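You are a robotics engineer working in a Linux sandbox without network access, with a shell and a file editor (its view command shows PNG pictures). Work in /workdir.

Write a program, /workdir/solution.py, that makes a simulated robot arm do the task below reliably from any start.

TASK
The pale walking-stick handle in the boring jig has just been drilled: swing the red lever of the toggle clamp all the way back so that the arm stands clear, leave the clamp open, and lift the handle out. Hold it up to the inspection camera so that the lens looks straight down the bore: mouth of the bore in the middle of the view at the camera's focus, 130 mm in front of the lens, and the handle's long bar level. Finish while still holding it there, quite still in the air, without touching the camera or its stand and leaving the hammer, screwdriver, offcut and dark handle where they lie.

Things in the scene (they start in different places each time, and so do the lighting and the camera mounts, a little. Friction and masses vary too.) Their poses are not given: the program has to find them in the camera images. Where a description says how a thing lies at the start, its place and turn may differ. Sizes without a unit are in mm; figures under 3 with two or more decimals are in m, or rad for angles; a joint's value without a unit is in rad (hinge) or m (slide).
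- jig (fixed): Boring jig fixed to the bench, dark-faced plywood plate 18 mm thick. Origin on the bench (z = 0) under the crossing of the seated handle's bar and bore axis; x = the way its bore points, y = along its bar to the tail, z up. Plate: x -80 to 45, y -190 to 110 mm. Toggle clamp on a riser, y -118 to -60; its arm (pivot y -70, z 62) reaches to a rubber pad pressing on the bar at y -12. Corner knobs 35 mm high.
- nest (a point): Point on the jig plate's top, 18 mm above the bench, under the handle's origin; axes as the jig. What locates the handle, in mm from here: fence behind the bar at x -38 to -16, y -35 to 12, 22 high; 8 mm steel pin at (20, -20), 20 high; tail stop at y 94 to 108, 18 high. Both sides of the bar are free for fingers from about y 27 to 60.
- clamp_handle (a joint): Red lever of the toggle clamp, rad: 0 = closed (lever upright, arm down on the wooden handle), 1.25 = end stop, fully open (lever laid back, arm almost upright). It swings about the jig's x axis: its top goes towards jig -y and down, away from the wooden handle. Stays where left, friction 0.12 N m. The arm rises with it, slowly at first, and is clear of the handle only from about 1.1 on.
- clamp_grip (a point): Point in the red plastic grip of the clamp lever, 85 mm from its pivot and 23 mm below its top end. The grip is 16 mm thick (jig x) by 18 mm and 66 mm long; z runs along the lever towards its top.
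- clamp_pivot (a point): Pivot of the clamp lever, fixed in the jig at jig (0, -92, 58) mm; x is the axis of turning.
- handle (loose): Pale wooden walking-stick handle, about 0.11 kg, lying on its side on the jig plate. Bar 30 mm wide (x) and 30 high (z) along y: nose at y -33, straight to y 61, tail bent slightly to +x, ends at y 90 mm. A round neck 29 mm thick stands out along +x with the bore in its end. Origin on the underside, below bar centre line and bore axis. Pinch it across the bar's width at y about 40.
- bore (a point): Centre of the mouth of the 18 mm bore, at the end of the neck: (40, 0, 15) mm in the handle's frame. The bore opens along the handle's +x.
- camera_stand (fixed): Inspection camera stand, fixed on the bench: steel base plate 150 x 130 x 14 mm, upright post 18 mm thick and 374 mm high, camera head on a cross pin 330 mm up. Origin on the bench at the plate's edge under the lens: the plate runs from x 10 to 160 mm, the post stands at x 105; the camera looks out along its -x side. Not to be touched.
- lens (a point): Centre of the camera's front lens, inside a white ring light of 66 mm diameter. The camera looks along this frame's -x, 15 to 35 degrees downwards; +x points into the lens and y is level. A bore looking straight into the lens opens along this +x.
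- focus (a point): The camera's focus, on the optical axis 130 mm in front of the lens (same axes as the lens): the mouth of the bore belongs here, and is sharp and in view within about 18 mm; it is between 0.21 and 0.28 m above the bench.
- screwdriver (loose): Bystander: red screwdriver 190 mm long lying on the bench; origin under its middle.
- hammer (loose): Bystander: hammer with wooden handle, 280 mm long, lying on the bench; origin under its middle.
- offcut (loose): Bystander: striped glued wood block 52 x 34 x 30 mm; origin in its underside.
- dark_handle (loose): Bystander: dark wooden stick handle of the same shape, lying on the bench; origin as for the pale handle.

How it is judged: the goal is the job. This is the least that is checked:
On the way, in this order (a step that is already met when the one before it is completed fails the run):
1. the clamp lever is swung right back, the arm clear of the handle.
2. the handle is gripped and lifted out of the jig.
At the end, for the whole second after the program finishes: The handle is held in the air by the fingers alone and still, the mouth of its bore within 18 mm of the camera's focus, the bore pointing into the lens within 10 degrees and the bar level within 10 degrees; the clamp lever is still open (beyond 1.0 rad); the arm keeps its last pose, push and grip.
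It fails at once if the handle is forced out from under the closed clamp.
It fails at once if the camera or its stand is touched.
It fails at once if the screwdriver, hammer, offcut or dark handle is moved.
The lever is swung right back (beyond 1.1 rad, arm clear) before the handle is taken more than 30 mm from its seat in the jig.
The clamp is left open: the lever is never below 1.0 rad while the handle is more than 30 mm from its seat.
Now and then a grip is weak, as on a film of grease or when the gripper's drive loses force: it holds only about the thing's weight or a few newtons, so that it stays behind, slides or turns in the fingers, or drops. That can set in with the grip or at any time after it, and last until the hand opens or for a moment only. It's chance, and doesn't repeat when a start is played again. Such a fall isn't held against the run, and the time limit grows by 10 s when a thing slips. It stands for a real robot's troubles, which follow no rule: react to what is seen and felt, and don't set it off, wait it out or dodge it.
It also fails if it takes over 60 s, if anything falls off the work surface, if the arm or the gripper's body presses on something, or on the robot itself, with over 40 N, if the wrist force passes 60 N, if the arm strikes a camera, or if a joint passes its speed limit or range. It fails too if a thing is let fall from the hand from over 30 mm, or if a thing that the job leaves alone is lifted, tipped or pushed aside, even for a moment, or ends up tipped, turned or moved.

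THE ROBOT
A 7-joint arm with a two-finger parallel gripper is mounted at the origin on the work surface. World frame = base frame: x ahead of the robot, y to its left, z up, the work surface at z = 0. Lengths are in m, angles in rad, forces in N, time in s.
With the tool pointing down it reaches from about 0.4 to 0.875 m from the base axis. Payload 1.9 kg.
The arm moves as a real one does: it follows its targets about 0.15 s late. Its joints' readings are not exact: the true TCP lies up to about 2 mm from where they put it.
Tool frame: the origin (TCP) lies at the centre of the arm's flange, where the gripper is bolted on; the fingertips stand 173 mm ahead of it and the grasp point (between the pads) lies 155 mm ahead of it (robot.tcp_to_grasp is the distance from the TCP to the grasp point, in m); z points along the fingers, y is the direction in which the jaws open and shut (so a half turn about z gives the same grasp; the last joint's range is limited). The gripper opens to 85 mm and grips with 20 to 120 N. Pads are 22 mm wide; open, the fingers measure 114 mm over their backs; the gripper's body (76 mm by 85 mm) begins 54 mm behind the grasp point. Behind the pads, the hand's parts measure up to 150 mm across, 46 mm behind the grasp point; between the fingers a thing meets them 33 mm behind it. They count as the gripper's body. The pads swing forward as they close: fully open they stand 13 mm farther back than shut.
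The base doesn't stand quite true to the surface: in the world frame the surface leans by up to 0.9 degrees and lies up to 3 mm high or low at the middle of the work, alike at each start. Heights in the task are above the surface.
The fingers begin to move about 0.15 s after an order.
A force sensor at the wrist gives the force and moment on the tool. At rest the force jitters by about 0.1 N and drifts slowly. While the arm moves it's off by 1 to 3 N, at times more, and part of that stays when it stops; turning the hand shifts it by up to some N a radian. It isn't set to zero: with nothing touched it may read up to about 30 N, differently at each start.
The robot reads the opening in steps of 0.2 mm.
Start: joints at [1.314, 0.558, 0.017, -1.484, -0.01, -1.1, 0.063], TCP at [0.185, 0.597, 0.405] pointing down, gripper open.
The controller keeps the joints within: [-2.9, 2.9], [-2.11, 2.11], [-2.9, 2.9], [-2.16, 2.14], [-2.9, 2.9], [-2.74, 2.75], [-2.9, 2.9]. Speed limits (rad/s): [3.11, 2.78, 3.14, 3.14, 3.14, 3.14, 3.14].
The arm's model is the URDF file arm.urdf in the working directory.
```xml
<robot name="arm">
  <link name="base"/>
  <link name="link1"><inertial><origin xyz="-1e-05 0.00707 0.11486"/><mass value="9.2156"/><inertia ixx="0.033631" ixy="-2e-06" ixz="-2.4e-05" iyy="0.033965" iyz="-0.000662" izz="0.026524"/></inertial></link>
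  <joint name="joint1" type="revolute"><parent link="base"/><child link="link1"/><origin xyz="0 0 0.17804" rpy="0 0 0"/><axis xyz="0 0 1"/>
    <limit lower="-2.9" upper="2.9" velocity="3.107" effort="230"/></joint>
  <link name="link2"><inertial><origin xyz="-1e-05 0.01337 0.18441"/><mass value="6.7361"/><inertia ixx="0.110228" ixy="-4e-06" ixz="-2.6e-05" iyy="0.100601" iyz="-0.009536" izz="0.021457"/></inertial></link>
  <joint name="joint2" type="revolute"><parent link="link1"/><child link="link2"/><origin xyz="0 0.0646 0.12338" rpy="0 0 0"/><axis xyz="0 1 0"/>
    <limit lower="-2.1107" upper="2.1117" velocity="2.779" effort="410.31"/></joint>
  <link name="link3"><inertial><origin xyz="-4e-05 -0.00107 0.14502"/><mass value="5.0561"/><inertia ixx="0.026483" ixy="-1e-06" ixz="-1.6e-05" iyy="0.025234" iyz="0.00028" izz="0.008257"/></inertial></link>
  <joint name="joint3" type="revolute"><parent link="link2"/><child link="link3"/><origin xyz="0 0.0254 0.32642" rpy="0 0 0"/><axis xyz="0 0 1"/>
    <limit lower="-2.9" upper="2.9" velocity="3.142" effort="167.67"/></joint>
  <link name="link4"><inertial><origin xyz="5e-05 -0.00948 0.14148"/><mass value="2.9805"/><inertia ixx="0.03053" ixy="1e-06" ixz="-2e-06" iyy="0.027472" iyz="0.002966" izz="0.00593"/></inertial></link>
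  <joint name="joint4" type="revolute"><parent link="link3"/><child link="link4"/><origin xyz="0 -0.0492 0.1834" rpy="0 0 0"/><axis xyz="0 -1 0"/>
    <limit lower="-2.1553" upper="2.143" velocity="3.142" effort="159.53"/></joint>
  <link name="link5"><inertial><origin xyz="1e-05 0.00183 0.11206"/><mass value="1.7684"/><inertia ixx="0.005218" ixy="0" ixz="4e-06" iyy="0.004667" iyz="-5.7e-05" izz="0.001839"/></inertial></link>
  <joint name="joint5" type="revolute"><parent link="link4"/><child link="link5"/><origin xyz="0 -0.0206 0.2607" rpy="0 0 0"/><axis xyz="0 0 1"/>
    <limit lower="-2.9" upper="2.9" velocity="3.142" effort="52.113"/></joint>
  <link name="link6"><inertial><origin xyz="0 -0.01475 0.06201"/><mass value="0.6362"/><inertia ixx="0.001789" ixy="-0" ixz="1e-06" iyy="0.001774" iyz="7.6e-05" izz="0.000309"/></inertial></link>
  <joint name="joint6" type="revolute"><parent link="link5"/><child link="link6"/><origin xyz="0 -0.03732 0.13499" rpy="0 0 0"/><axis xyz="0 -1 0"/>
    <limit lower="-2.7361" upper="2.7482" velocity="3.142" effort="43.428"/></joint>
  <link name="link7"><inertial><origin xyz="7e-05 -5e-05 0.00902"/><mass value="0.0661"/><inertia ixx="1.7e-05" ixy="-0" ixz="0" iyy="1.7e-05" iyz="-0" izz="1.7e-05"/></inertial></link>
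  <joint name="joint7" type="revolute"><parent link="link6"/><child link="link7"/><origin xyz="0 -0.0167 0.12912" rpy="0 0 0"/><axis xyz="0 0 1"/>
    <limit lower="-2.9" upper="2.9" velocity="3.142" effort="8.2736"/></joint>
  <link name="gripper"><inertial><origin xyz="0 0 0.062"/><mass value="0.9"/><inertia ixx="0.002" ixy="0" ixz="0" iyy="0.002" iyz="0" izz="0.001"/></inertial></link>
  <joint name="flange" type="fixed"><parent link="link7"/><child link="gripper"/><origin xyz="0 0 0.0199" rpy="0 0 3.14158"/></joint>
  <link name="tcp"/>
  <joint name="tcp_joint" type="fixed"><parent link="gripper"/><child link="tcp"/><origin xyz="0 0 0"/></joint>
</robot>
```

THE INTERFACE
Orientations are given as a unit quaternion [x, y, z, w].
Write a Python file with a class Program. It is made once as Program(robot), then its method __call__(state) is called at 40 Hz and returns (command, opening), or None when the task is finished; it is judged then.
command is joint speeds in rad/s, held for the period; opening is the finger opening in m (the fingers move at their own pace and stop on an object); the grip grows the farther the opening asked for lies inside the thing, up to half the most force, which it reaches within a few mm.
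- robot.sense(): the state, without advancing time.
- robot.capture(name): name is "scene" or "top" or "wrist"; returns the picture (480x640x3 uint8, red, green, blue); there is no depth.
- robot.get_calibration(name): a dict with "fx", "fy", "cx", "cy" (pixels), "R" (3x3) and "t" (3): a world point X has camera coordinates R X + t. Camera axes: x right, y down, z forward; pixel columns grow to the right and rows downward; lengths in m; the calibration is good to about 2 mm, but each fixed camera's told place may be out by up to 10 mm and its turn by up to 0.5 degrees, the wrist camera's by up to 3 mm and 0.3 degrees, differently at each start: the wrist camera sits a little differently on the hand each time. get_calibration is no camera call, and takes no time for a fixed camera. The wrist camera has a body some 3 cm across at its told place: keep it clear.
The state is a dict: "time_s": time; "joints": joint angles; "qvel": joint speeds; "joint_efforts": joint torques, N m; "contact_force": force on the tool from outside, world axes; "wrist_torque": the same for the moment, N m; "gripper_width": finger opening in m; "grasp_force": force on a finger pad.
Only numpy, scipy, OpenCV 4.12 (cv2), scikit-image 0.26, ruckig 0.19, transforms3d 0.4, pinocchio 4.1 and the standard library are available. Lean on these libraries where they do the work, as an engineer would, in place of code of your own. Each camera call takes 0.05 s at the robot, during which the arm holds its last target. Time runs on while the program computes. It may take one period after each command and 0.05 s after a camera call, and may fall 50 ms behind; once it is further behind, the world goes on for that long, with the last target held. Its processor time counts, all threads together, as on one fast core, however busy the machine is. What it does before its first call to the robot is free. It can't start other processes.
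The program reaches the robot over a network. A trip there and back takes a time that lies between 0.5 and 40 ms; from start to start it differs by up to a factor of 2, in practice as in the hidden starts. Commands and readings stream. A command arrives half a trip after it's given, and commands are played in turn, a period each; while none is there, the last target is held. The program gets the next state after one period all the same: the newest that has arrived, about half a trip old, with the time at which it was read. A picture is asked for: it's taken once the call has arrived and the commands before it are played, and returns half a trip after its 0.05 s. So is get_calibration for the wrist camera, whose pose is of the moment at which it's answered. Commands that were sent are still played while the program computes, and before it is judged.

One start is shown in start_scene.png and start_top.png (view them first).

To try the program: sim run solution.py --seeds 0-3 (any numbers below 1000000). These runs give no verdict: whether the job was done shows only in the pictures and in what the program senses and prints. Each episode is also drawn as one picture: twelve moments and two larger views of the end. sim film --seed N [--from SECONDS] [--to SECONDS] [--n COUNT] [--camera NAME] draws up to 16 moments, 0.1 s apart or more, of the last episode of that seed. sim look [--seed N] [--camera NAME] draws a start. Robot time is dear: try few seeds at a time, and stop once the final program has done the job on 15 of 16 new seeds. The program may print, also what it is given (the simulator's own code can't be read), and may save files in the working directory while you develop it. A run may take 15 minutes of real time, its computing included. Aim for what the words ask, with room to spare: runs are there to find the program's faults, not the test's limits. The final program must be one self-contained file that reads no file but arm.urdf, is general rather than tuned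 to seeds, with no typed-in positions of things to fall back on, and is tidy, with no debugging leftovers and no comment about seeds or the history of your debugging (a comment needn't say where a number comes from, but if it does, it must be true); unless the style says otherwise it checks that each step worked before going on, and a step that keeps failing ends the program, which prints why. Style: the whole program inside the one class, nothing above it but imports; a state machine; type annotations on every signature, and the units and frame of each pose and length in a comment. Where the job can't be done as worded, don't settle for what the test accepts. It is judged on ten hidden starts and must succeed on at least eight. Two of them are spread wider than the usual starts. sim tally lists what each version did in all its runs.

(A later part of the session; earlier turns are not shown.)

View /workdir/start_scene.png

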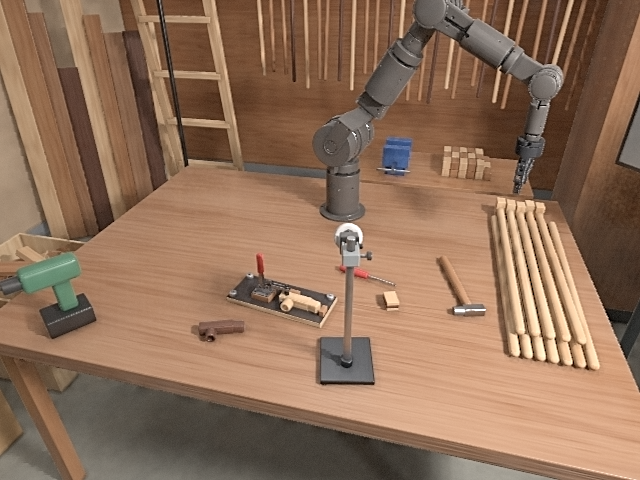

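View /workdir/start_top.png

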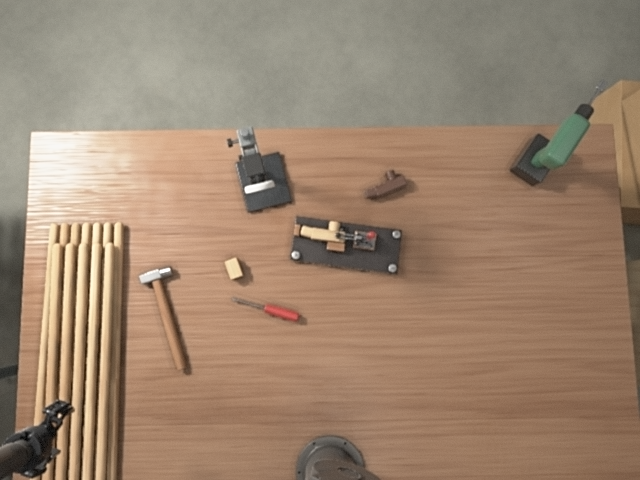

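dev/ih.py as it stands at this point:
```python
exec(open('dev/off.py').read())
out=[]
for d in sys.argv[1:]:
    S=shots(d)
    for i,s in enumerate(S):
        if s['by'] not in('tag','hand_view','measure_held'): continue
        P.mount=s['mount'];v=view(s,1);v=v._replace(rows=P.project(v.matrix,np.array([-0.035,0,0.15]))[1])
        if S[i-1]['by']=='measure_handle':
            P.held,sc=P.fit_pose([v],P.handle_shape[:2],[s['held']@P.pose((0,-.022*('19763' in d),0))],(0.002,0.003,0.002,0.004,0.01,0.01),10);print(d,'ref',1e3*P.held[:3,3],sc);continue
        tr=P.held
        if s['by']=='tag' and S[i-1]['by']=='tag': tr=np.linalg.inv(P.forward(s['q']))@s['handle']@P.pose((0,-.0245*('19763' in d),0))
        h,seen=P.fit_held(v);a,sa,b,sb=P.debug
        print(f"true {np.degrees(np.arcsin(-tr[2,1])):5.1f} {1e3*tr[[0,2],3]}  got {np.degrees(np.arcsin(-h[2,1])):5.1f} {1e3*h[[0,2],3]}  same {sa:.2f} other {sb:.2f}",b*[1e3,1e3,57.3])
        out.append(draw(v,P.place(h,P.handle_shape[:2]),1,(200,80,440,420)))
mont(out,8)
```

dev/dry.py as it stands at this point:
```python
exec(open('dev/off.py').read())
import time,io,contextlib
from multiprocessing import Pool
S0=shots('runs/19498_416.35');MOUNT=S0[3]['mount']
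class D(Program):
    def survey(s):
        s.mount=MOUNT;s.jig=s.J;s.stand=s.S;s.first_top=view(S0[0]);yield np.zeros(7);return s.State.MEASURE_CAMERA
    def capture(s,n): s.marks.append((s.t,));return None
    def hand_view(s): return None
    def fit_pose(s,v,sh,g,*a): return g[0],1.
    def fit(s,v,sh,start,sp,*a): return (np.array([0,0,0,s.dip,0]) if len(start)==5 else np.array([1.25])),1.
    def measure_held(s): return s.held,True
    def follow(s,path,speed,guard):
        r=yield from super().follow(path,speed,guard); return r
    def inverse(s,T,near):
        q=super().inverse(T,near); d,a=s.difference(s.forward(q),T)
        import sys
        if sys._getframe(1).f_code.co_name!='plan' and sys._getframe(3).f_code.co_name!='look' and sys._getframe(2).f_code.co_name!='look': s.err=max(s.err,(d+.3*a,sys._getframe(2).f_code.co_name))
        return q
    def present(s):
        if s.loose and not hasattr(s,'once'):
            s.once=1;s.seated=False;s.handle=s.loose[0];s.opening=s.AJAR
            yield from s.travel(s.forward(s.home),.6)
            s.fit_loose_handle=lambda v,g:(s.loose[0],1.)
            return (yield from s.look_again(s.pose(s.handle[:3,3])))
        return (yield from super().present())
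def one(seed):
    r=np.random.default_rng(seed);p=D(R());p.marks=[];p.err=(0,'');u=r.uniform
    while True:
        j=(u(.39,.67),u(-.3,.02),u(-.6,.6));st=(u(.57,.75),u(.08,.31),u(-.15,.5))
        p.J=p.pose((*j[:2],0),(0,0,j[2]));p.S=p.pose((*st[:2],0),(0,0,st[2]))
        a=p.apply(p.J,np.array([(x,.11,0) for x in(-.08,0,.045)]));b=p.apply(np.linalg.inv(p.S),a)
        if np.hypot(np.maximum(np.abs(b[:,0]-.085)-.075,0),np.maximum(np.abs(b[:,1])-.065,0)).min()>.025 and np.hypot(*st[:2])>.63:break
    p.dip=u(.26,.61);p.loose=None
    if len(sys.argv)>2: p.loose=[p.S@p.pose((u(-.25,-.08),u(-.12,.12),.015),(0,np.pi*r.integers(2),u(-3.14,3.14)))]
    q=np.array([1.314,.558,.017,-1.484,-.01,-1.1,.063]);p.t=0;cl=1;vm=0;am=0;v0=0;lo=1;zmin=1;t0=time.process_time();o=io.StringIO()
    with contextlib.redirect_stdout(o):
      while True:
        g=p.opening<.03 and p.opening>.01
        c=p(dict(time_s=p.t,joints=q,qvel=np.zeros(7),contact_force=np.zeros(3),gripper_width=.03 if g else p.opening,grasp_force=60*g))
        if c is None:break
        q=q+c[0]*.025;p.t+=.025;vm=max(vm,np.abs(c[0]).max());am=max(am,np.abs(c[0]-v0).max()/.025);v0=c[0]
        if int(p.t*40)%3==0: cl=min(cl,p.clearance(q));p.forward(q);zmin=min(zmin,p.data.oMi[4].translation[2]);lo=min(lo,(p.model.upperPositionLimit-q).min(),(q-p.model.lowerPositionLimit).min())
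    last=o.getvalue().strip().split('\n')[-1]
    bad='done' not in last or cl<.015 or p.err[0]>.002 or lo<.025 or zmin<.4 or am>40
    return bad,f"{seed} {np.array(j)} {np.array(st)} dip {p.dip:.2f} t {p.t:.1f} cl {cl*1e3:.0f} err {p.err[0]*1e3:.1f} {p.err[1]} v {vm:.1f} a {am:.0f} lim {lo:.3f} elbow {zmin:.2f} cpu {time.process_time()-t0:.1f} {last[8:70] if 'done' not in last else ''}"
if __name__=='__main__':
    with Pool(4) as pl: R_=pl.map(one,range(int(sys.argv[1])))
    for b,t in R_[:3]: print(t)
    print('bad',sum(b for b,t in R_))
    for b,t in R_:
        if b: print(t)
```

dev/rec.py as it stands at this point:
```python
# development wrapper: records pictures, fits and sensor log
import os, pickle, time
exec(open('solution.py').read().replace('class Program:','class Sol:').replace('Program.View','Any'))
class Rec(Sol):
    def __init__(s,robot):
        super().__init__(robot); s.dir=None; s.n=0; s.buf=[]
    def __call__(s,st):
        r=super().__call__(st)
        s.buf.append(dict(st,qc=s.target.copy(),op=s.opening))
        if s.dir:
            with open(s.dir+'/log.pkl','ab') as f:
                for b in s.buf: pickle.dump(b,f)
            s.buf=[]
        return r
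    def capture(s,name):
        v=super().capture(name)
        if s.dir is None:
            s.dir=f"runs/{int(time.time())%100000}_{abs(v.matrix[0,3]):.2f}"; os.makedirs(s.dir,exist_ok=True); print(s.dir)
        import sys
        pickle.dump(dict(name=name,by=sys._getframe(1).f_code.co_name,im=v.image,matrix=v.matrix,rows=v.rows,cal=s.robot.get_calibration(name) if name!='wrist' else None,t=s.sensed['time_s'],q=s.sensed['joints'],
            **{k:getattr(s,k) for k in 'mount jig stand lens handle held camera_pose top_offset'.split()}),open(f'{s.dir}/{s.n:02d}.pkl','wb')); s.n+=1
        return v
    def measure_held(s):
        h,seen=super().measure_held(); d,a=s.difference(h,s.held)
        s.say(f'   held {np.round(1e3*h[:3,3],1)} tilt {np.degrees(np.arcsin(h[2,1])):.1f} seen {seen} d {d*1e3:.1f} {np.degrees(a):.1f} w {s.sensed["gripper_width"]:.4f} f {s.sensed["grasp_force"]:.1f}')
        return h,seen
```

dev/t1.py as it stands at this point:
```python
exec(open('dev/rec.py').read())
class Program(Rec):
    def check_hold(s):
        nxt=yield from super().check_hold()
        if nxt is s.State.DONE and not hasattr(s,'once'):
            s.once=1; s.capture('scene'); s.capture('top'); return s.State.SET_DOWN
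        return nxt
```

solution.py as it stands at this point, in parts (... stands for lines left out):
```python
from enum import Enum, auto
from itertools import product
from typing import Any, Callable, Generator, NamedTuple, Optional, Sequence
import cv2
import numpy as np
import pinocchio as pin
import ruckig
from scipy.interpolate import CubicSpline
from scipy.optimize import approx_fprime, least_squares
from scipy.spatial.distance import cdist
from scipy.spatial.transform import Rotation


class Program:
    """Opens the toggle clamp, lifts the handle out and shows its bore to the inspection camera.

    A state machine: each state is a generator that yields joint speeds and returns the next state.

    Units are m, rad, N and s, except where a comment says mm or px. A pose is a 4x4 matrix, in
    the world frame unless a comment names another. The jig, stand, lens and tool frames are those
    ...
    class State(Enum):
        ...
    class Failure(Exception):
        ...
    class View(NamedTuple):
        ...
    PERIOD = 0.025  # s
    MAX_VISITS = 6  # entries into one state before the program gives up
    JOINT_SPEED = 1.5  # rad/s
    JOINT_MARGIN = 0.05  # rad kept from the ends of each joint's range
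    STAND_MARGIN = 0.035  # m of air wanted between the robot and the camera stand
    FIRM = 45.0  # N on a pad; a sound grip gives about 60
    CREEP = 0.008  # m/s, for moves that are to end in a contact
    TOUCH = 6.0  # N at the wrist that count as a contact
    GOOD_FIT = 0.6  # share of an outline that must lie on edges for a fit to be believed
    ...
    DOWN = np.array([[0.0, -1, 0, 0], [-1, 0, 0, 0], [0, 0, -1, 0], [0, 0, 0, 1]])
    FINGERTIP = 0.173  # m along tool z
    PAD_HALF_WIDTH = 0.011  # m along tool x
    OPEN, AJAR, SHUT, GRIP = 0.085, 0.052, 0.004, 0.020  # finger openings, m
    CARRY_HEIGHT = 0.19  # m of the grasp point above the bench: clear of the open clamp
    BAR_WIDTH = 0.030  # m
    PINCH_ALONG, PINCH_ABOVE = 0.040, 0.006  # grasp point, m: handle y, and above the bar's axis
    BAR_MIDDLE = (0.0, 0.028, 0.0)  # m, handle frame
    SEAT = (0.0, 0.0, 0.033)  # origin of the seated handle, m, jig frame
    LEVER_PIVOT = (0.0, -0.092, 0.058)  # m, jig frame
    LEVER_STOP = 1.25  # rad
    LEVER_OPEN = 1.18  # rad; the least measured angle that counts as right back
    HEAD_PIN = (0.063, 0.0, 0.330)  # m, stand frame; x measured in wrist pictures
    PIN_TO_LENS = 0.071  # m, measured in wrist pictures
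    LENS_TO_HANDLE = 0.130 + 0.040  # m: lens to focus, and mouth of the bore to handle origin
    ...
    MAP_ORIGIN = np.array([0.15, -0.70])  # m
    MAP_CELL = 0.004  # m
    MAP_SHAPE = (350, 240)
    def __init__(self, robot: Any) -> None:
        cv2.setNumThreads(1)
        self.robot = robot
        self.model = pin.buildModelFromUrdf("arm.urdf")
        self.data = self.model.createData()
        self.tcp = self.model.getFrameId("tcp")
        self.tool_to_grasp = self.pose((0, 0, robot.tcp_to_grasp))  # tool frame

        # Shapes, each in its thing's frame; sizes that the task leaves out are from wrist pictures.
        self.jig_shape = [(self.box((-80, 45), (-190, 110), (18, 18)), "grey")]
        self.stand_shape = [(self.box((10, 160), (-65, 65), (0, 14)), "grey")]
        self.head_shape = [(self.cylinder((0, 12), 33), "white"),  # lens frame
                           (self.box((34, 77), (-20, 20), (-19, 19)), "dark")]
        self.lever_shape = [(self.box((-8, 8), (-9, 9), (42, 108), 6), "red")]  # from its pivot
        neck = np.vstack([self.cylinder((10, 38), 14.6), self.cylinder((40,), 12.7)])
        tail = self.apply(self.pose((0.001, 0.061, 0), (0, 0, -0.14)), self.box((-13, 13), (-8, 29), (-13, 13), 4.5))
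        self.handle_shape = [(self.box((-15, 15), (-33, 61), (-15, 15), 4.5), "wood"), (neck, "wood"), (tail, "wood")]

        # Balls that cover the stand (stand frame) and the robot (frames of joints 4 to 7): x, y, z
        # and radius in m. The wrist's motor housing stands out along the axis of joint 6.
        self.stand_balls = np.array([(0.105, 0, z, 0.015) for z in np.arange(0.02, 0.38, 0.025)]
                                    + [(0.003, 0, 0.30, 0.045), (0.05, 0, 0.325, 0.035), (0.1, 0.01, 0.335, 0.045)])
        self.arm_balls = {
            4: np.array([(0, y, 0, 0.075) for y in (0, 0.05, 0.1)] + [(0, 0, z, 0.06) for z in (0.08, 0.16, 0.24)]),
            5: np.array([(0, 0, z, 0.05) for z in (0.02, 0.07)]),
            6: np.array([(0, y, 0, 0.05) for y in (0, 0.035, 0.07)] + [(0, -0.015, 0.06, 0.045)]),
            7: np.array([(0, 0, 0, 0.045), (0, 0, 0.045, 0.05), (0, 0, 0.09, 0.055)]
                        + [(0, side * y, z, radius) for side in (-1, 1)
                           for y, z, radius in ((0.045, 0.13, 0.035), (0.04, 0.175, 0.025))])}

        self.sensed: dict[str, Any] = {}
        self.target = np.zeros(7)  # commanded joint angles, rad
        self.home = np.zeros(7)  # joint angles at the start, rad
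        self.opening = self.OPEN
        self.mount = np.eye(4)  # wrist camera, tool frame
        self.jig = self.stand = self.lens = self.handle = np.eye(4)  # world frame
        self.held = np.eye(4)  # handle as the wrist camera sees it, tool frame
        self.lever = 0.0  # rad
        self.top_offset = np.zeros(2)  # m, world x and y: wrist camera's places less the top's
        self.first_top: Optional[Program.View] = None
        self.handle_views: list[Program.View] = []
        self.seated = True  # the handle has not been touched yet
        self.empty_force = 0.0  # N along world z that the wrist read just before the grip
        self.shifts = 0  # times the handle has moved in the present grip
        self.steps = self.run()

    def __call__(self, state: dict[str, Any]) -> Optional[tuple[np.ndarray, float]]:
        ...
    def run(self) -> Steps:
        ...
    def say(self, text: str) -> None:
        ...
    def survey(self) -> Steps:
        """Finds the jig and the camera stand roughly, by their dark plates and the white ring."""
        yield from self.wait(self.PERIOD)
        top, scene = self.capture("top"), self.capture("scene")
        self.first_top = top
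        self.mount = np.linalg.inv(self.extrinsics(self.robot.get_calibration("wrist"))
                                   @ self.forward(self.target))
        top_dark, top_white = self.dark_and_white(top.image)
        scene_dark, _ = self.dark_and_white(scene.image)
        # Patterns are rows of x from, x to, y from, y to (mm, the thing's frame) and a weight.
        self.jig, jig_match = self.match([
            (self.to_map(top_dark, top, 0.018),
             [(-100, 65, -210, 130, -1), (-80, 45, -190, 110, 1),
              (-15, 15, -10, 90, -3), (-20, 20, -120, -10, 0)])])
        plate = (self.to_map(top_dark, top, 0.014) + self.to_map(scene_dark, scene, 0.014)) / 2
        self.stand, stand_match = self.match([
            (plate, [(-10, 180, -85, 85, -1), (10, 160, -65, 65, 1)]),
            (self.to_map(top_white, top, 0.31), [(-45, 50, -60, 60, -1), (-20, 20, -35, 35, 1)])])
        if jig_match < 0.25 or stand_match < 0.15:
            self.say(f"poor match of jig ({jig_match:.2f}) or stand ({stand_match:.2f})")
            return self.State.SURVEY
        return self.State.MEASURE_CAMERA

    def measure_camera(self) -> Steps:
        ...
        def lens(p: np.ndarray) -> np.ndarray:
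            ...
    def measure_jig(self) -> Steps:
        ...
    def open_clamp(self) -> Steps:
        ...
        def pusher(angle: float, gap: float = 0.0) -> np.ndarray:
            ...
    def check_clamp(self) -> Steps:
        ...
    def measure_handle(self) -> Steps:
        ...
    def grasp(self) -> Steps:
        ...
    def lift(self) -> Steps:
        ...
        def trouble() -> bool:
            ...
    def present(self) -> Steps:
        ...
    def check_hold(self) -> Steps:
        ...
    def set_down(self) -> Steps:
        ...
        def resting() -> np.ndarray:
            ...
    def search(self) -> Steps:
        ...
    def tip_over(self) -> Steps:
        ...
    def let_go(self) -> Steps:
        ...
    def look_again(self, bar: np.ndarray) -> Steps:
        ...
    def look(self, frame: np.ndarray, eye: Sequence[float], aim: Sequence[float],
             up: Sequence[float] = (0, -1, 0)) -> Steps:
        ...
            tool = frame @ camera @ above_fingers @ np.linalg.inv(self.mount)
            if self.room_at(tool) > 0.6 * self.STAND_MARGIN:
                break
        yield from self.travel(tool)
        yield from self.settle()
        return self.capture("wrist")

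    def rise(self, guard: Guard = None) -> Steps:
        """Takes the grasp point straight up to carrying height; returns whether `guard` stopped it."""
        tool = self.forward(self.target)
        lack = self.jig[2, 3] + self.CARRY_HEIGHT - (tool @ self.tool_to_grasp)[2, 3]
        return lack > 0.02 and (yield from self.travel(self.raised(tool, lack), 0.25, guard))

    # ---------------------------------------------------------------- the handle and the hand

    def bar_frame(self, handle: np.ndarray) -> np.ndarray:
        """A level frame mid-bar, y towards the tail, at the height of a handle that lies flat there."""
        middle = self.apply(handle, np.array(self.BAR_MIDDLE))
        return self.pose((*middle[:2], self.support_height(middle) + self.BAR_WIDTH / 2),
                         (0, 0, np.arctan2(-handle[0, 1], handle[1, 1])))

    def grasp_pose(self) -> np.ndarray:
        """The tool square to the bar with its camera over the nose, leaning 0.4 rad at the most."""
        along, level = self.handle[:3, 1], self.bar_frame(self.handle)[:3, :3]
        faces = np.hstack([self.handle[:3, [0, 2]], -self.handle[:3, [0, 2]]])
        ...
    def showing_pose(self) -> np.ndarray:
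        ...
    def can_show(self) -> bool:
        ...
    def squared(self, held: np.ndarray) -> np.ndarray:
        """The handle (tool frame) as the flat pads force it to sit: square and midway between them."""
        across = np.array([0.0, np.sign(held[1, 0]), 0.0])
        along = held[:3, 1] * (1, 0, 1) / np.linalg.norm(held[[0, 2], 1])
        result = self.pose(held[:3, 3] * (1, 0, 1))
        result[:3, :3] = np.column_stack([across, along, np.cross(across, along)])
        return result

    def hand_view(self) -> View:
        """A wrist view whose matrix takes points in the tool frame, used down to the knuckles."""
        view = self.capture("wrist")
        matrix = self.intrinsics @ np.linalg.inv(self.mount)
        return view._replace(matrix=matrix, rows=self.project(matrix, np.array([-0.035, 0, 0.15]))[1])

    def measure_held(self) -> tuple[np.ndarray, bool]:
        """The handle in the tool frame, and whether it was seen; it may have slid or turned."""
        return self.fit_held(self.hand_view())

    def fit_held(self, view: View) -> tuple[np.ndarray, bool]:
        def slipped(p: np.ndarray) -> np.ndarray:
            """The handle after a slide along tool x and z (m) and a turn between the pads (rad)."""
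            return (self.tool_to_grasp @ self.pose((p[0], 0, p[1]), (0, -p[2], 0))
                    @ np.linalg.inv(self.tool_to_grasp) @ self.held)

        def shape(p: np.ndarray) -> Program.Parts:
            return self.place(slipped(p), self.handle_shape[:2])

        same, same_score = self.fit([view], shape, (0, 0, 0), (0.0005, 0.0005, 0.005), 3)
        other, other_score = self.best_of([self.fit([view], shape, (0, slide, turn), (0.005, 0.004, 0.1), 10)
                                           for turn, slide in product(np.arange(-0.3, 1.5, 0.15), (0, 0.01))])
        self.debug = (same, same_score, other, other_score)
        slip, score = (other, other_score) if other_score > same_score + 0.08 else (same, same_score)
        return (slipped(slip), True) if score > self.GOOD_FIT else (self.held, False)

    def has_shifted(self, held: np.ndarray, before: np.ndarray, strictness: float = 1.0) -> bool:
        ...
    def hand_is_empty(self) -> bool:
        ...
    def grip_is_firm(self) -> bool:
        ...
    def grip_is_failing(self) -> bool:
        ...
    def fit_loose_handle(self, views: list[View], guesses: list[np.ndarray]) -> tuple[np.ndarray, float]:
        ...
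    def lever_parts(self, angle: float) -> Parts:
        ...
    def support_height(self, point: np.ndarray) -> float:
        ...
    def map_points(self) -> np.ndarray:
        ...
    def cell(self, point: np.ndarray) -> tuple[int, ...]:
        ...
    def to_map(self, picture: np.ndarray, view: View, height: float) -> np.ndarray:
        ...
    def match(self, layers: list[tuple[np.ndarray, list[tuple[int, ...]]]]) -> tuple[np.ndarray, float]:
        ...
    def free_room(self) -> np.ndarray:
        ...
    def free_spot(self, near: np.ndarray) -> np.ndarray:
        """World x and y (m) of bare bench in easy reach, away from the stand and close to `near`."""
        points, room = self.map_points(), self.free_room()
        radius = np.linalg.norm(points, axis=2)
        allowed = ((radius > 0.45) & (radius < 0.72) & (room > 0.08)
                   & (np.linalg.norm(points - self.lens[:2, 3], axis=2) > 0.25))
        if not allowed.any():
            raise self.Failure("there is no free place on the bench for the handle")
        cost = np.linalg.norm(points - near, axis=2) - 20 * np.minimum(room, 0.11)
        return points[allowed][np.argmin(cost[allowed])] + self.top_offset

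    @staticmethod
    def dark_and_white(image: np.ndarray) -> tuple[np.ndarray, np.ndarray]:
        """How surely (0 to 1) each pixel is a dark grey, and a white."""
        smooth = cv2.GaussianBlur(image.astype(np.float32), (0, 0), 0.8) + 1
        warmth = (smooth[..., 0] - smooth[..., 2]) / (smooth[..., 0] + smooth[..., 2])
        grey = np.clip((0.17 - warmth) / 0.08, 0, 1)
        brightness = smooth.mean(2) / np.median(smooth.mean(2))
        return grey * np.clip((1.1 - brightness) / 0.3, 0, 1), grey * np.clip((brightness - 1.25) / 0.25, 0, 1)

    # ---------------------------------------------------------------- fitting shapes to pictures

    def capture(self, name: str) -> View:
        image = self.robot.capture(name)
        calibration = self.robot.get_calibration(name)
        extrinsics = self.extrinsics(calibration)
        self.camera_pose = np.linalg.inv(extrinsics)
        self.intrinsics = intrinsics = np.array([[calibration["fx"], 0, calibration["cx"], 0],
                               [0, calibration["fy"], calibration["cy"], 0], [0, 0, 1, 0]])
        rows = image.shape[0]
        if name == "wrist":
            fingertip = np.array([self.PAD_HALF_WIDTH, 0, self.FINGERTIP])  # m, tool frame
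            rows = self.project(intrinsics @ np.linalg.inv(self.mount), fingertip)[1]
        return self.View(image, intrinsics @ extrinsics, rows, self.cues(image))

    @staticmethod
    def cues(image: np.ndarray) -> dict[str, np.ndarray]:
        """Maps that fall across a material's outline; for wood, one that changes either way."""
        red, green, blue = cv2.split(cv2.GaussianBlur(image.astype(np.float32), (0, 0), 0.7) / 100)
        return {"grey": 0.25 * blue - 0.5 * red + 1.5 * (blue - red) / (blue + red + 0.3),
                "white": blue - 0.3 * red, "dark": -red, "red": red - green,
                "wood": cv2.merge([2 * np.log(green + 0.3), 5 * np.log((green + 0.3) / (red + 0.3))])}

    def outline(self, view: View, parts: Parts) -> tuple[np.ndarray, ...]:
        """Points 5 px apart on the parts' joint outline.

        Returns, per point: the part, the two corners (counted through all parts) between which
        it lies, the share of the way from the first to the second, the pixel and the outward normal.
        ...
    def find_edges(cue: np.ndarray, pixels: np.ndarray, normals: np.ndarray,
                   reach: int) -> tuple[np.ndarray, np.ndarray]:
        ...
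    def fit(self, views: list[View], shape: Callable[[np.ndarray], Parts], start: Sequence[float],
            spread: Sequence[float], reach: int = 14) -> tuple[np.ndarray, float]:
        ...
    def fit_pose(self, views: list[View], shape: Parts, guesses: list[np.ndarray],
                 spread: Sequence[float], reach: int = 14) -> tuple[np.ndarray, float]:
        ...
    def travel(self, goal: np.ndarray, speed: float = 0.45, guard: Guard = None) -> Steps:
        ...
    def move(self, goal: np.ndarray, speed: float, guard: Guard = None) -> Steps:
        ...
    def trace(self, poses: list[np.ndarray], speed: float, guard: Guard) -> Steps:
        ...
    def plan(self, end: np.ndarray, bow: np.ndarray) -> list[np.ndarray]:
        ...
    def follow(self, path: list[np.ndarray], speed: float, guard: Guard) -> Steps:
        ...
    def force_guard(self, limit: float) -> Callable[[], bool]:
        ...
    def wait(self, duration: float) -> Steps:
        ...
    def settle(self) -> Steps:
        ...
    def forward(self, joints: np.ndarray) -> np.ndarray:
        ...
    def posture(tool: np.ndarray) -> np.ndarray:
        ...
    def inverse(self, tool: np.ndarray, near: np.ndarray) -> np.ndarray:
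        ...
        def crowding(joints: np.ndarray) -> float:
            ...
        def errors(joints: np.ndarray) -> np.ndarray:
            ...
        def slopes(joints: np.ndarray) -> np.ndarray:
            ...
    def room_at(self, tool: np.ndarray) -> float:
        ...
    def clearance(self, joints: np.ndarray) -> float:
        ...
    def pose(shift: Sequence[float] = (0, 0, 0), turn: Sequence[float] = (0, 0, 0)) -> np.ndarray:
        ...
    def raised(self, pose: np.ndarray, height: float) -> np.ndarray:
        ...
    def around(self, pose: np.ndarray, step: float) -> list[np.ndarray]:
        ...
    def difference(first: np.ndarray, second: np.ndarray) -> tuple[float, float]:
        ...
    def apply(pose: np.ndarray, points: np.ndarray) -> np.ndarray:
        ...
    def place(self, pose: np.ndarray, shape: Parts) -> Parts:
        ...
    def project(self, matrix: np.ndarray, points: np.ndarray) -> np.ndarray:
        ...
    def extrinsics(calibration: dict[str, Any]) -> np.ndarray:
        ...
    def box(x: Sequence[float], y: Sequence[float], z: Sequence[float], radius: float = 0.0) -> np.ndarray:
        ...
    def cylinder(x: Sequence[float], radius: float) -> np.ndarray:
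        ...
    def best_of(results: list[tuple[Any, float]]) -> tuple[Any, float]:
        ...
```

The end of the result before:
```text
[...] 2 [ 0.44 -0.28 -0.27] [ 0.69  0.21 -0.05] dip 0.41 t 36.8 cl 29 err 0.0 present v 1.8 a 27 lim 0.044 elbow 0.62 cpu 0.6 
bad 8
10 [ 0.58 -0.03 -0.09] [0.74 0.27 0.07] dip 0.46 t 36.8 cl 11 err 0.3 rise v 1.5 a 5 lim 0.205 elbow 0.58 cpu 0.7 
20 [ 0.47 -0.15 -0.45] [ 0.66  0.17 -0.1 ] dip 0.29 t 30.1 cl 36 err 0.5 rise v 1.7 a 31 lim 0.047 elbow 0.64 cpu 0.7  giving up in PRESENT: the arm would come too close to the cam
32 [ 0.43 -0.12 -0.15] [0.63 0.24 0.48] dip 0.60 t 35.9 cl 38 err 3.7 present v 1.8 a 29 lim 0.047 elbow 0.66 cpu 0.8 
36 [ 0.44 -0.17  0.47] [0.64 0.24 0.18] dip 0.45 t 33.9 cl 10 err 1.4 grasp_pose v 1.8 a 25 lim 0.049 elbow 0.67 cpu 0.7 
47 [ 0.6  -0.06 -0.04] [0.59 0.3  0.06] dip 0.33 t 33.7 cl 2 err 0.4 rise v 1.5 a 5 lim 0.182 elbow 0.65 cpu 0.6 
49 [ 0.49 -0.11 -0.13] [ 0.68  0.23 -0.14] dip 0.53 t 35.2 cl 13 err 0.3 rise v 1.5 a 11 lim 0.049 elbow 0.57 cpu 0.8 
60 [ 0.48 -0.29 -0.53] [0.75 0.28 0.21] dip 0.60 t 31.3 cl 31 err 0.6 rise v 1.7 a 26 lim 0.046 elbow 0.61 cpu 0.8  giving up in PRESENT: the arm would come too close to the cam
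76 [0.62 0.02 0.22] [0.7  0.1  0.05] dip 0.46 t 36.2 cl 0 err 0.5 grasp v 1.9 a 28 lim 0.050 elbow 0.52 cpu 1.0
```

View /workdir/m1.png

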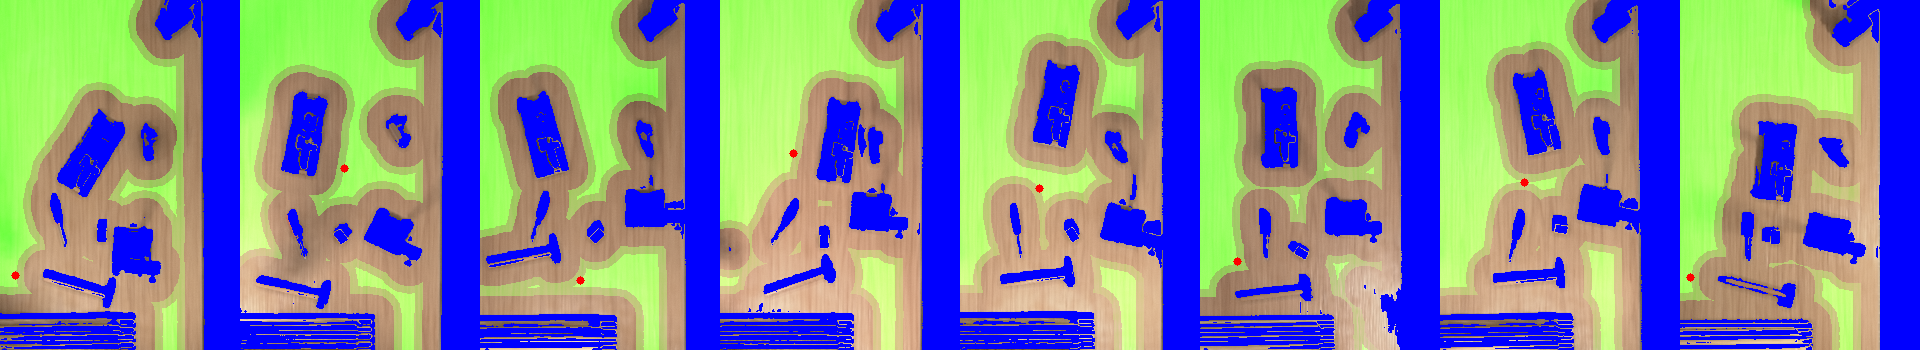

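```bash
cd /workdir; python - <<'E'
exec(open('dev/off.py').read())
for s in shots('runs/19498_416.35')[2:9]: print(1e3*(np.linalg.inv(P.forward(s['q']))@s['camera_pose'])[:3,3],1e3*s['mount'][:3,3])
exec(open('dev/ed.py').read())
method('rise','''
    def rise(self, guard: Guard = None) -> Steps:
        """Takes the grasp point up to carrying height; returns whether `guard` stopped it."""
        tool = self.forward(self.target)
        lack = self.jig[2, 3] + self.CARRY_HEIGHT - (tool @ self.tool_to_grasp)[2, 3]
        if lack < 0.02:
            return False
        for retreat in (0, 0.03, 0.06, 0.09):  # m from the camera head, if it is in the way
            goal = self.pose(self.stand[:3, :3] @ (-retreat, 0, lack)) @ tool
            if self.room_at(goal) > 0.6 * self.STAND_MARGIN:
                break
        return (yield from self.travel(goal, 0.25, guard))
''')
method('capture','''
    def capture(self, name: str) -> View:
        image = self.robot.capture(name)
        calibration = self.robot.get_calibration(name)
        fingertip = np.array([self.PAD_HALF_WIDTH, 0, self.FINGERTIP])  # m, tool frame
        rows = self.project(self.hand_matrix, fingertip)[1] if name == "wrist" else image.shape[0]
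        return self.View(image, self.intrinsics(calibration) @ self.extrinsics(calibration), rows, self.cues(image))
''')
rep('''    @staticmethod
    def extrinsics(''','''    @staticmethod
    def intrinsics(calibration: dict[str, Any]) -> np.ndarray:
        """The 3x4 matrix from a camera's frame (m) to its pixels."""
        return np.array([[calibration["fx"], 0, calibration["cx"], 0],
                         [0, calibration["fy"], calibration["cy"], 0], [0, 0, 1, 0]])

    @staticmethod
    def extrinsics(''')
rep('''        self.mount = np.linalg.inv(self.extrinsics(self.robot.get_calibration("wrist"))
                                   @ self.forward(self.target))
''','''        wrist = self.robot.get_calibration("wrist")
        self.mount = np.linalg.inv(self.extrinsics(wrist) @ self.forward(self.sensed["joints"]))
        self.hand_matrix = self.intrinsics(wrist) @ np.linalg.inv(self.mount)
''')
rep('''        self.jig = self.stand = self.lens''','''        self.hand_matrix = np.eye(3, 4)  # tool frame (m) to wrist camera pixels
        self.jig = self.stand = self.lens''')
method('hand_view','''
    def hand_view(self) -> View:
        """A wrist view whose matrix takes points in the tool frame, used down to the knuckles."""
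        image = self.robot.capture("wrist")
        knuckles = np.array([-0.035, 0, 0.15])  # m, tool frame: the last point in sight between them
        return self.View(image, self.hand_matrix, self.project(self.hand_matrix, knuckles)[1], self.cues(image))
''')
rep('''        return self.fit_held(self.hand_view())

    def fit_held(self, view: View) -> tuple[np.ndarray, bool]:
''','')
rep('''        same, same_score = self.fit(''','''        view = self.hand_view()
        same, same_score = self.fit(''')
rep("        self.debug = (same, same_score, other, other_score)\n","")
rep("(room > 0.08)\n","(room > 0.08) & (np.abs(points[..., 1]) < points[..., 0])\n")
save()
E
cat > dev/rec.py <<'E'
# development wrapper: records pictures, fits and sensor log
import os, pickle, time, sys
exec(open('solution.py').read().replace('class Program:','class Sol:').replace('Program.View','Any').replace('Program.Parts','Any'))
class Rec(Sol):
    def __init__(s,robot):
        super().__init__(robot); s.dir=None; s.n=0; s.buf=[]
    def __call__(s,st):
        r=super().__call__(st)
        s.buf.append(dict(st,qc=s.target.copy(),op=s.opening))
        if s.dir:
            with open(s.dir+'/log.pkl','ab') as f:
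                for b in s.buf: pickle.dump(b,f)
            s.buf=[]
        return r
    def keep(s,name,v):
        if s.dir is None:
            s.dir=f"runs/{int(time.time())%100000}_{abs(v.matrix[0,3]):.2f}"; os.makedirs(s.dir,exist_ok=True); print(s.dir)
        f=sys._getframe(2); by=f.f_code.co_name
        if by=='look': by=f.f_back.f_code.co_name
        pickle.dump(dict(name=name,by=by,im=v.image,matrix=v.matrix,rows=v.rows,t=s.sensed['time_s'],q=s.sensed['joints'],
            **{k:getattr(s,k) for k in 'mount jig stand lens handle held top_offset'.split()}),open(f'{s.dir}/{s.n:02d}.pkl','wb')); s.n+=1
        return v
    def capture(s,name): return s.keep(name,super().capture(name))
    def hand_view(s): return s.keep('hand',super().hand_view())
    def measure_held(s):
        h,seen=super().measure_held(); d,a=s.difference(h,s.held)
        s.say(f'   held {np.round(1e3*h[:3,3],1)} tilt {np.degrees(np.arcsin(h[2,1])):.1f} seen {seen} d {d*1e3:.1f} {np.degrees(a):.1f} w {s.sensed["gripper_width"]:.4f} f {s.sensed["grasp_force"]:.1f}')
        return h,seen
    def check_hold(s):
        nxt=yield from super().check_hold()
        if nxt is s.State.DONE: s.capture('scene'); s.capture('top')
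        return nxt
E
printf "exec(open('dev/rec.py').read())\nclass Program(Rec): pass\n" > dev/t0.py; sim run dev/t0.py --seeds 6-9
```

```text
[ 79.12 -14.96  31.5 ] [ 79.02 -14.78  30.53]
[ 79.27 -14.71  31.09] [ 79.02 -14.78  30.53]
[ 78.94 -14.99  31.38] [ 79.02 -14.78  30.53]
[ 78.78 -14.92  31.36] [ 79.02 -14.78  30.53]
[ 79.24 -14.52  31.22] [ 79.02 -14.78  30.53]
[ 79.09 -14.78  31.2 ] [ 79.02 -14.78  30.53]
[ 79.06 -14.99  30.92] [ 79.02 -14.78  30.53]
seed 6: ran (26.05 s, 1.67 s of it while the program computed)
  peaks (forces smoothed over 0.04 s; joint_speed as a share of its limit): {'wrist_N': 18.21, 'joint_speed': 0.45}
  printed:
    runs/20037_414.07
      4.8 s  camera dips 14.5 deg (fit 0.68, 0.88)
      6.7 s  jig at [ 0.419 -0.11   0.003] m (fit 0.80)
     14.9 s  lever at 1.20 rad (fit 1.00)
     16.4 s  handle at [ 0.42  -0.11   0.037] m (fit 0.96)
     21.3 s     held [ 39.2   1.4 161.1] tilt -0.0 seen True d 0.1 0.0 w 0.0290 f 60.9
     24.0 s     held [ 39.1   1.4 161.3] tilt -0.1 seen True d 0.3 0.1 w 0.0290 f 60.9
     24.5 s     held [ 39.1   1.4 161.3] tilt -0.1 seen True d 0.3 0.1 w 0.0290 f 60.9
     24.6 s  done: the bore is at the focus and the handle is still
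seed 7: ran (26.88 s, 1.58 s of it while the program computed)
  peaks (forces smoothed over 0.04 s; joint_speed as a share of its limit): {'wrist_N': 12.99, 'joint_speed': 0.46}
  printed:
    runs/20037_415.39
      5.2 s  camera dips 18.9 deg (fit 0.70, 0.79)
      7.0 s  jig at [ 0.633 -0.085 -0.   ] m (fit 0.89)
     15.3 s  lever at 1.25 rad (fit 1.00)
     16.8 s  handle at [ 0.634 -0.085  0.034] m (fit 0.95)
     21.9 s     held [ 40.8   0.5 160.3] tilt -0.1 seen True d 0.4 0.1 w 0.0290 f 60.8
     24.9 s     held [ 40.6   0.5 160.4] tilt -0.1 seen True d 0.5 0.1 w 0.0290 f 60.8
     25.3 s     held [ 40.6   0.5 160.4] tilt -0.1 seen True d 0.5 0.1 w 0.0290 f 60.8
     25.5 s  done: the bore is at the focus and the handle is still
seed 8: ran (28.43 s, 1.71 s of it while the program computed)
  peaks (forces smoothed over 0.04 s; joint_speed as a share of its limit): {'wrist_N': 16.26, 'joint_speed': 0.47}
  printed:
    runs/20036_408.98
      5.2 s  camera dips 17.1 deg (fit 0.74, 0.77)
      7.3 s  jig at [ 0.506 -0.029  0.001] m (fit 0.79)
     15.5 s  lever at 1.30 rad (fit 1.00)
     16.9 s  handle at [ 0.508 -0.029  0.035] m (fit 0.97)
     21.9 s     held [ 39.7  -0.2 161.3] tilt 0.1 seen True d 0.0 0.1 w 0.0290 f 61.3
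     25.0 s     held [ 39.   -0.2 165.3] tilt -2.6 seen True d 4.0 2.6 w 0.0290 f 64.5
     25.5 s     held [ 38.9  -0.2 165.1] tilt -2.0 seen True d 3.8 2.0 w 0.0290 f 64.5
     25.6 s  the handle has moved in the fingers
     26.4 s     held [ 39.   -0.2 165.2] tilt -2.1 seen True d 0.2 0.1 w 0.0290 f 64.6
     26.9 s     held [ 38.9  -0.2 165.2] tilt -2.1 seen True d 0.1 0.1 w 0.0290 f 64.6
     27.0 s  done: the bore is at the focus and the handle is still
seed 9: ran (27.97 s, 1.61 s of it while the program computed)
  peaks (forces smoothed over 0.04 s; joint_speed as a share of its limit): {'wrist_N': 15.76, 'joint_speed': 0.47}
  printed:
    runs/20036_431.76
      5.4 s  camera dips 14.3 deg (fit 0.74, 0.62)
      7.7 s  jig at [ 0.515 -0.284  0.001] m (fit 0.65)
     15.9 s  lever at 1.25 rad (fit 0.98)
     17.4 s  handle at [ 0.516 -0.283  0.034] m (fit 0.96)
     22.4 s     held [ 39.7   1.8 160.9] tilt 0.1 seen True d 0.1 0.1 w 0.0290 f 60.8
     25.9 s     held [ 39.5   1.8 161.3] tilt 0.0 seen True d 0.4 0.0 w 0.0290 f 60.7
     26.4 s     held [ 39.5   1.8 161.4] tilt 0.0 seen True d 0.4 0.0 w 0.0290 f 60.7
     26.6 s  done: the bore is at the focus and the handle is still
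seed 6 drawn, picture: /workdir/pics/film_23_6.png
seed 7 drawn, picture: /workdir/pics/film_23_7.png
seed 8 drawn, picture: /workdir/pics/film_23_8.png
seed 9 drawn, picture: /workdir/pics/film_23_9.png
4 run
```

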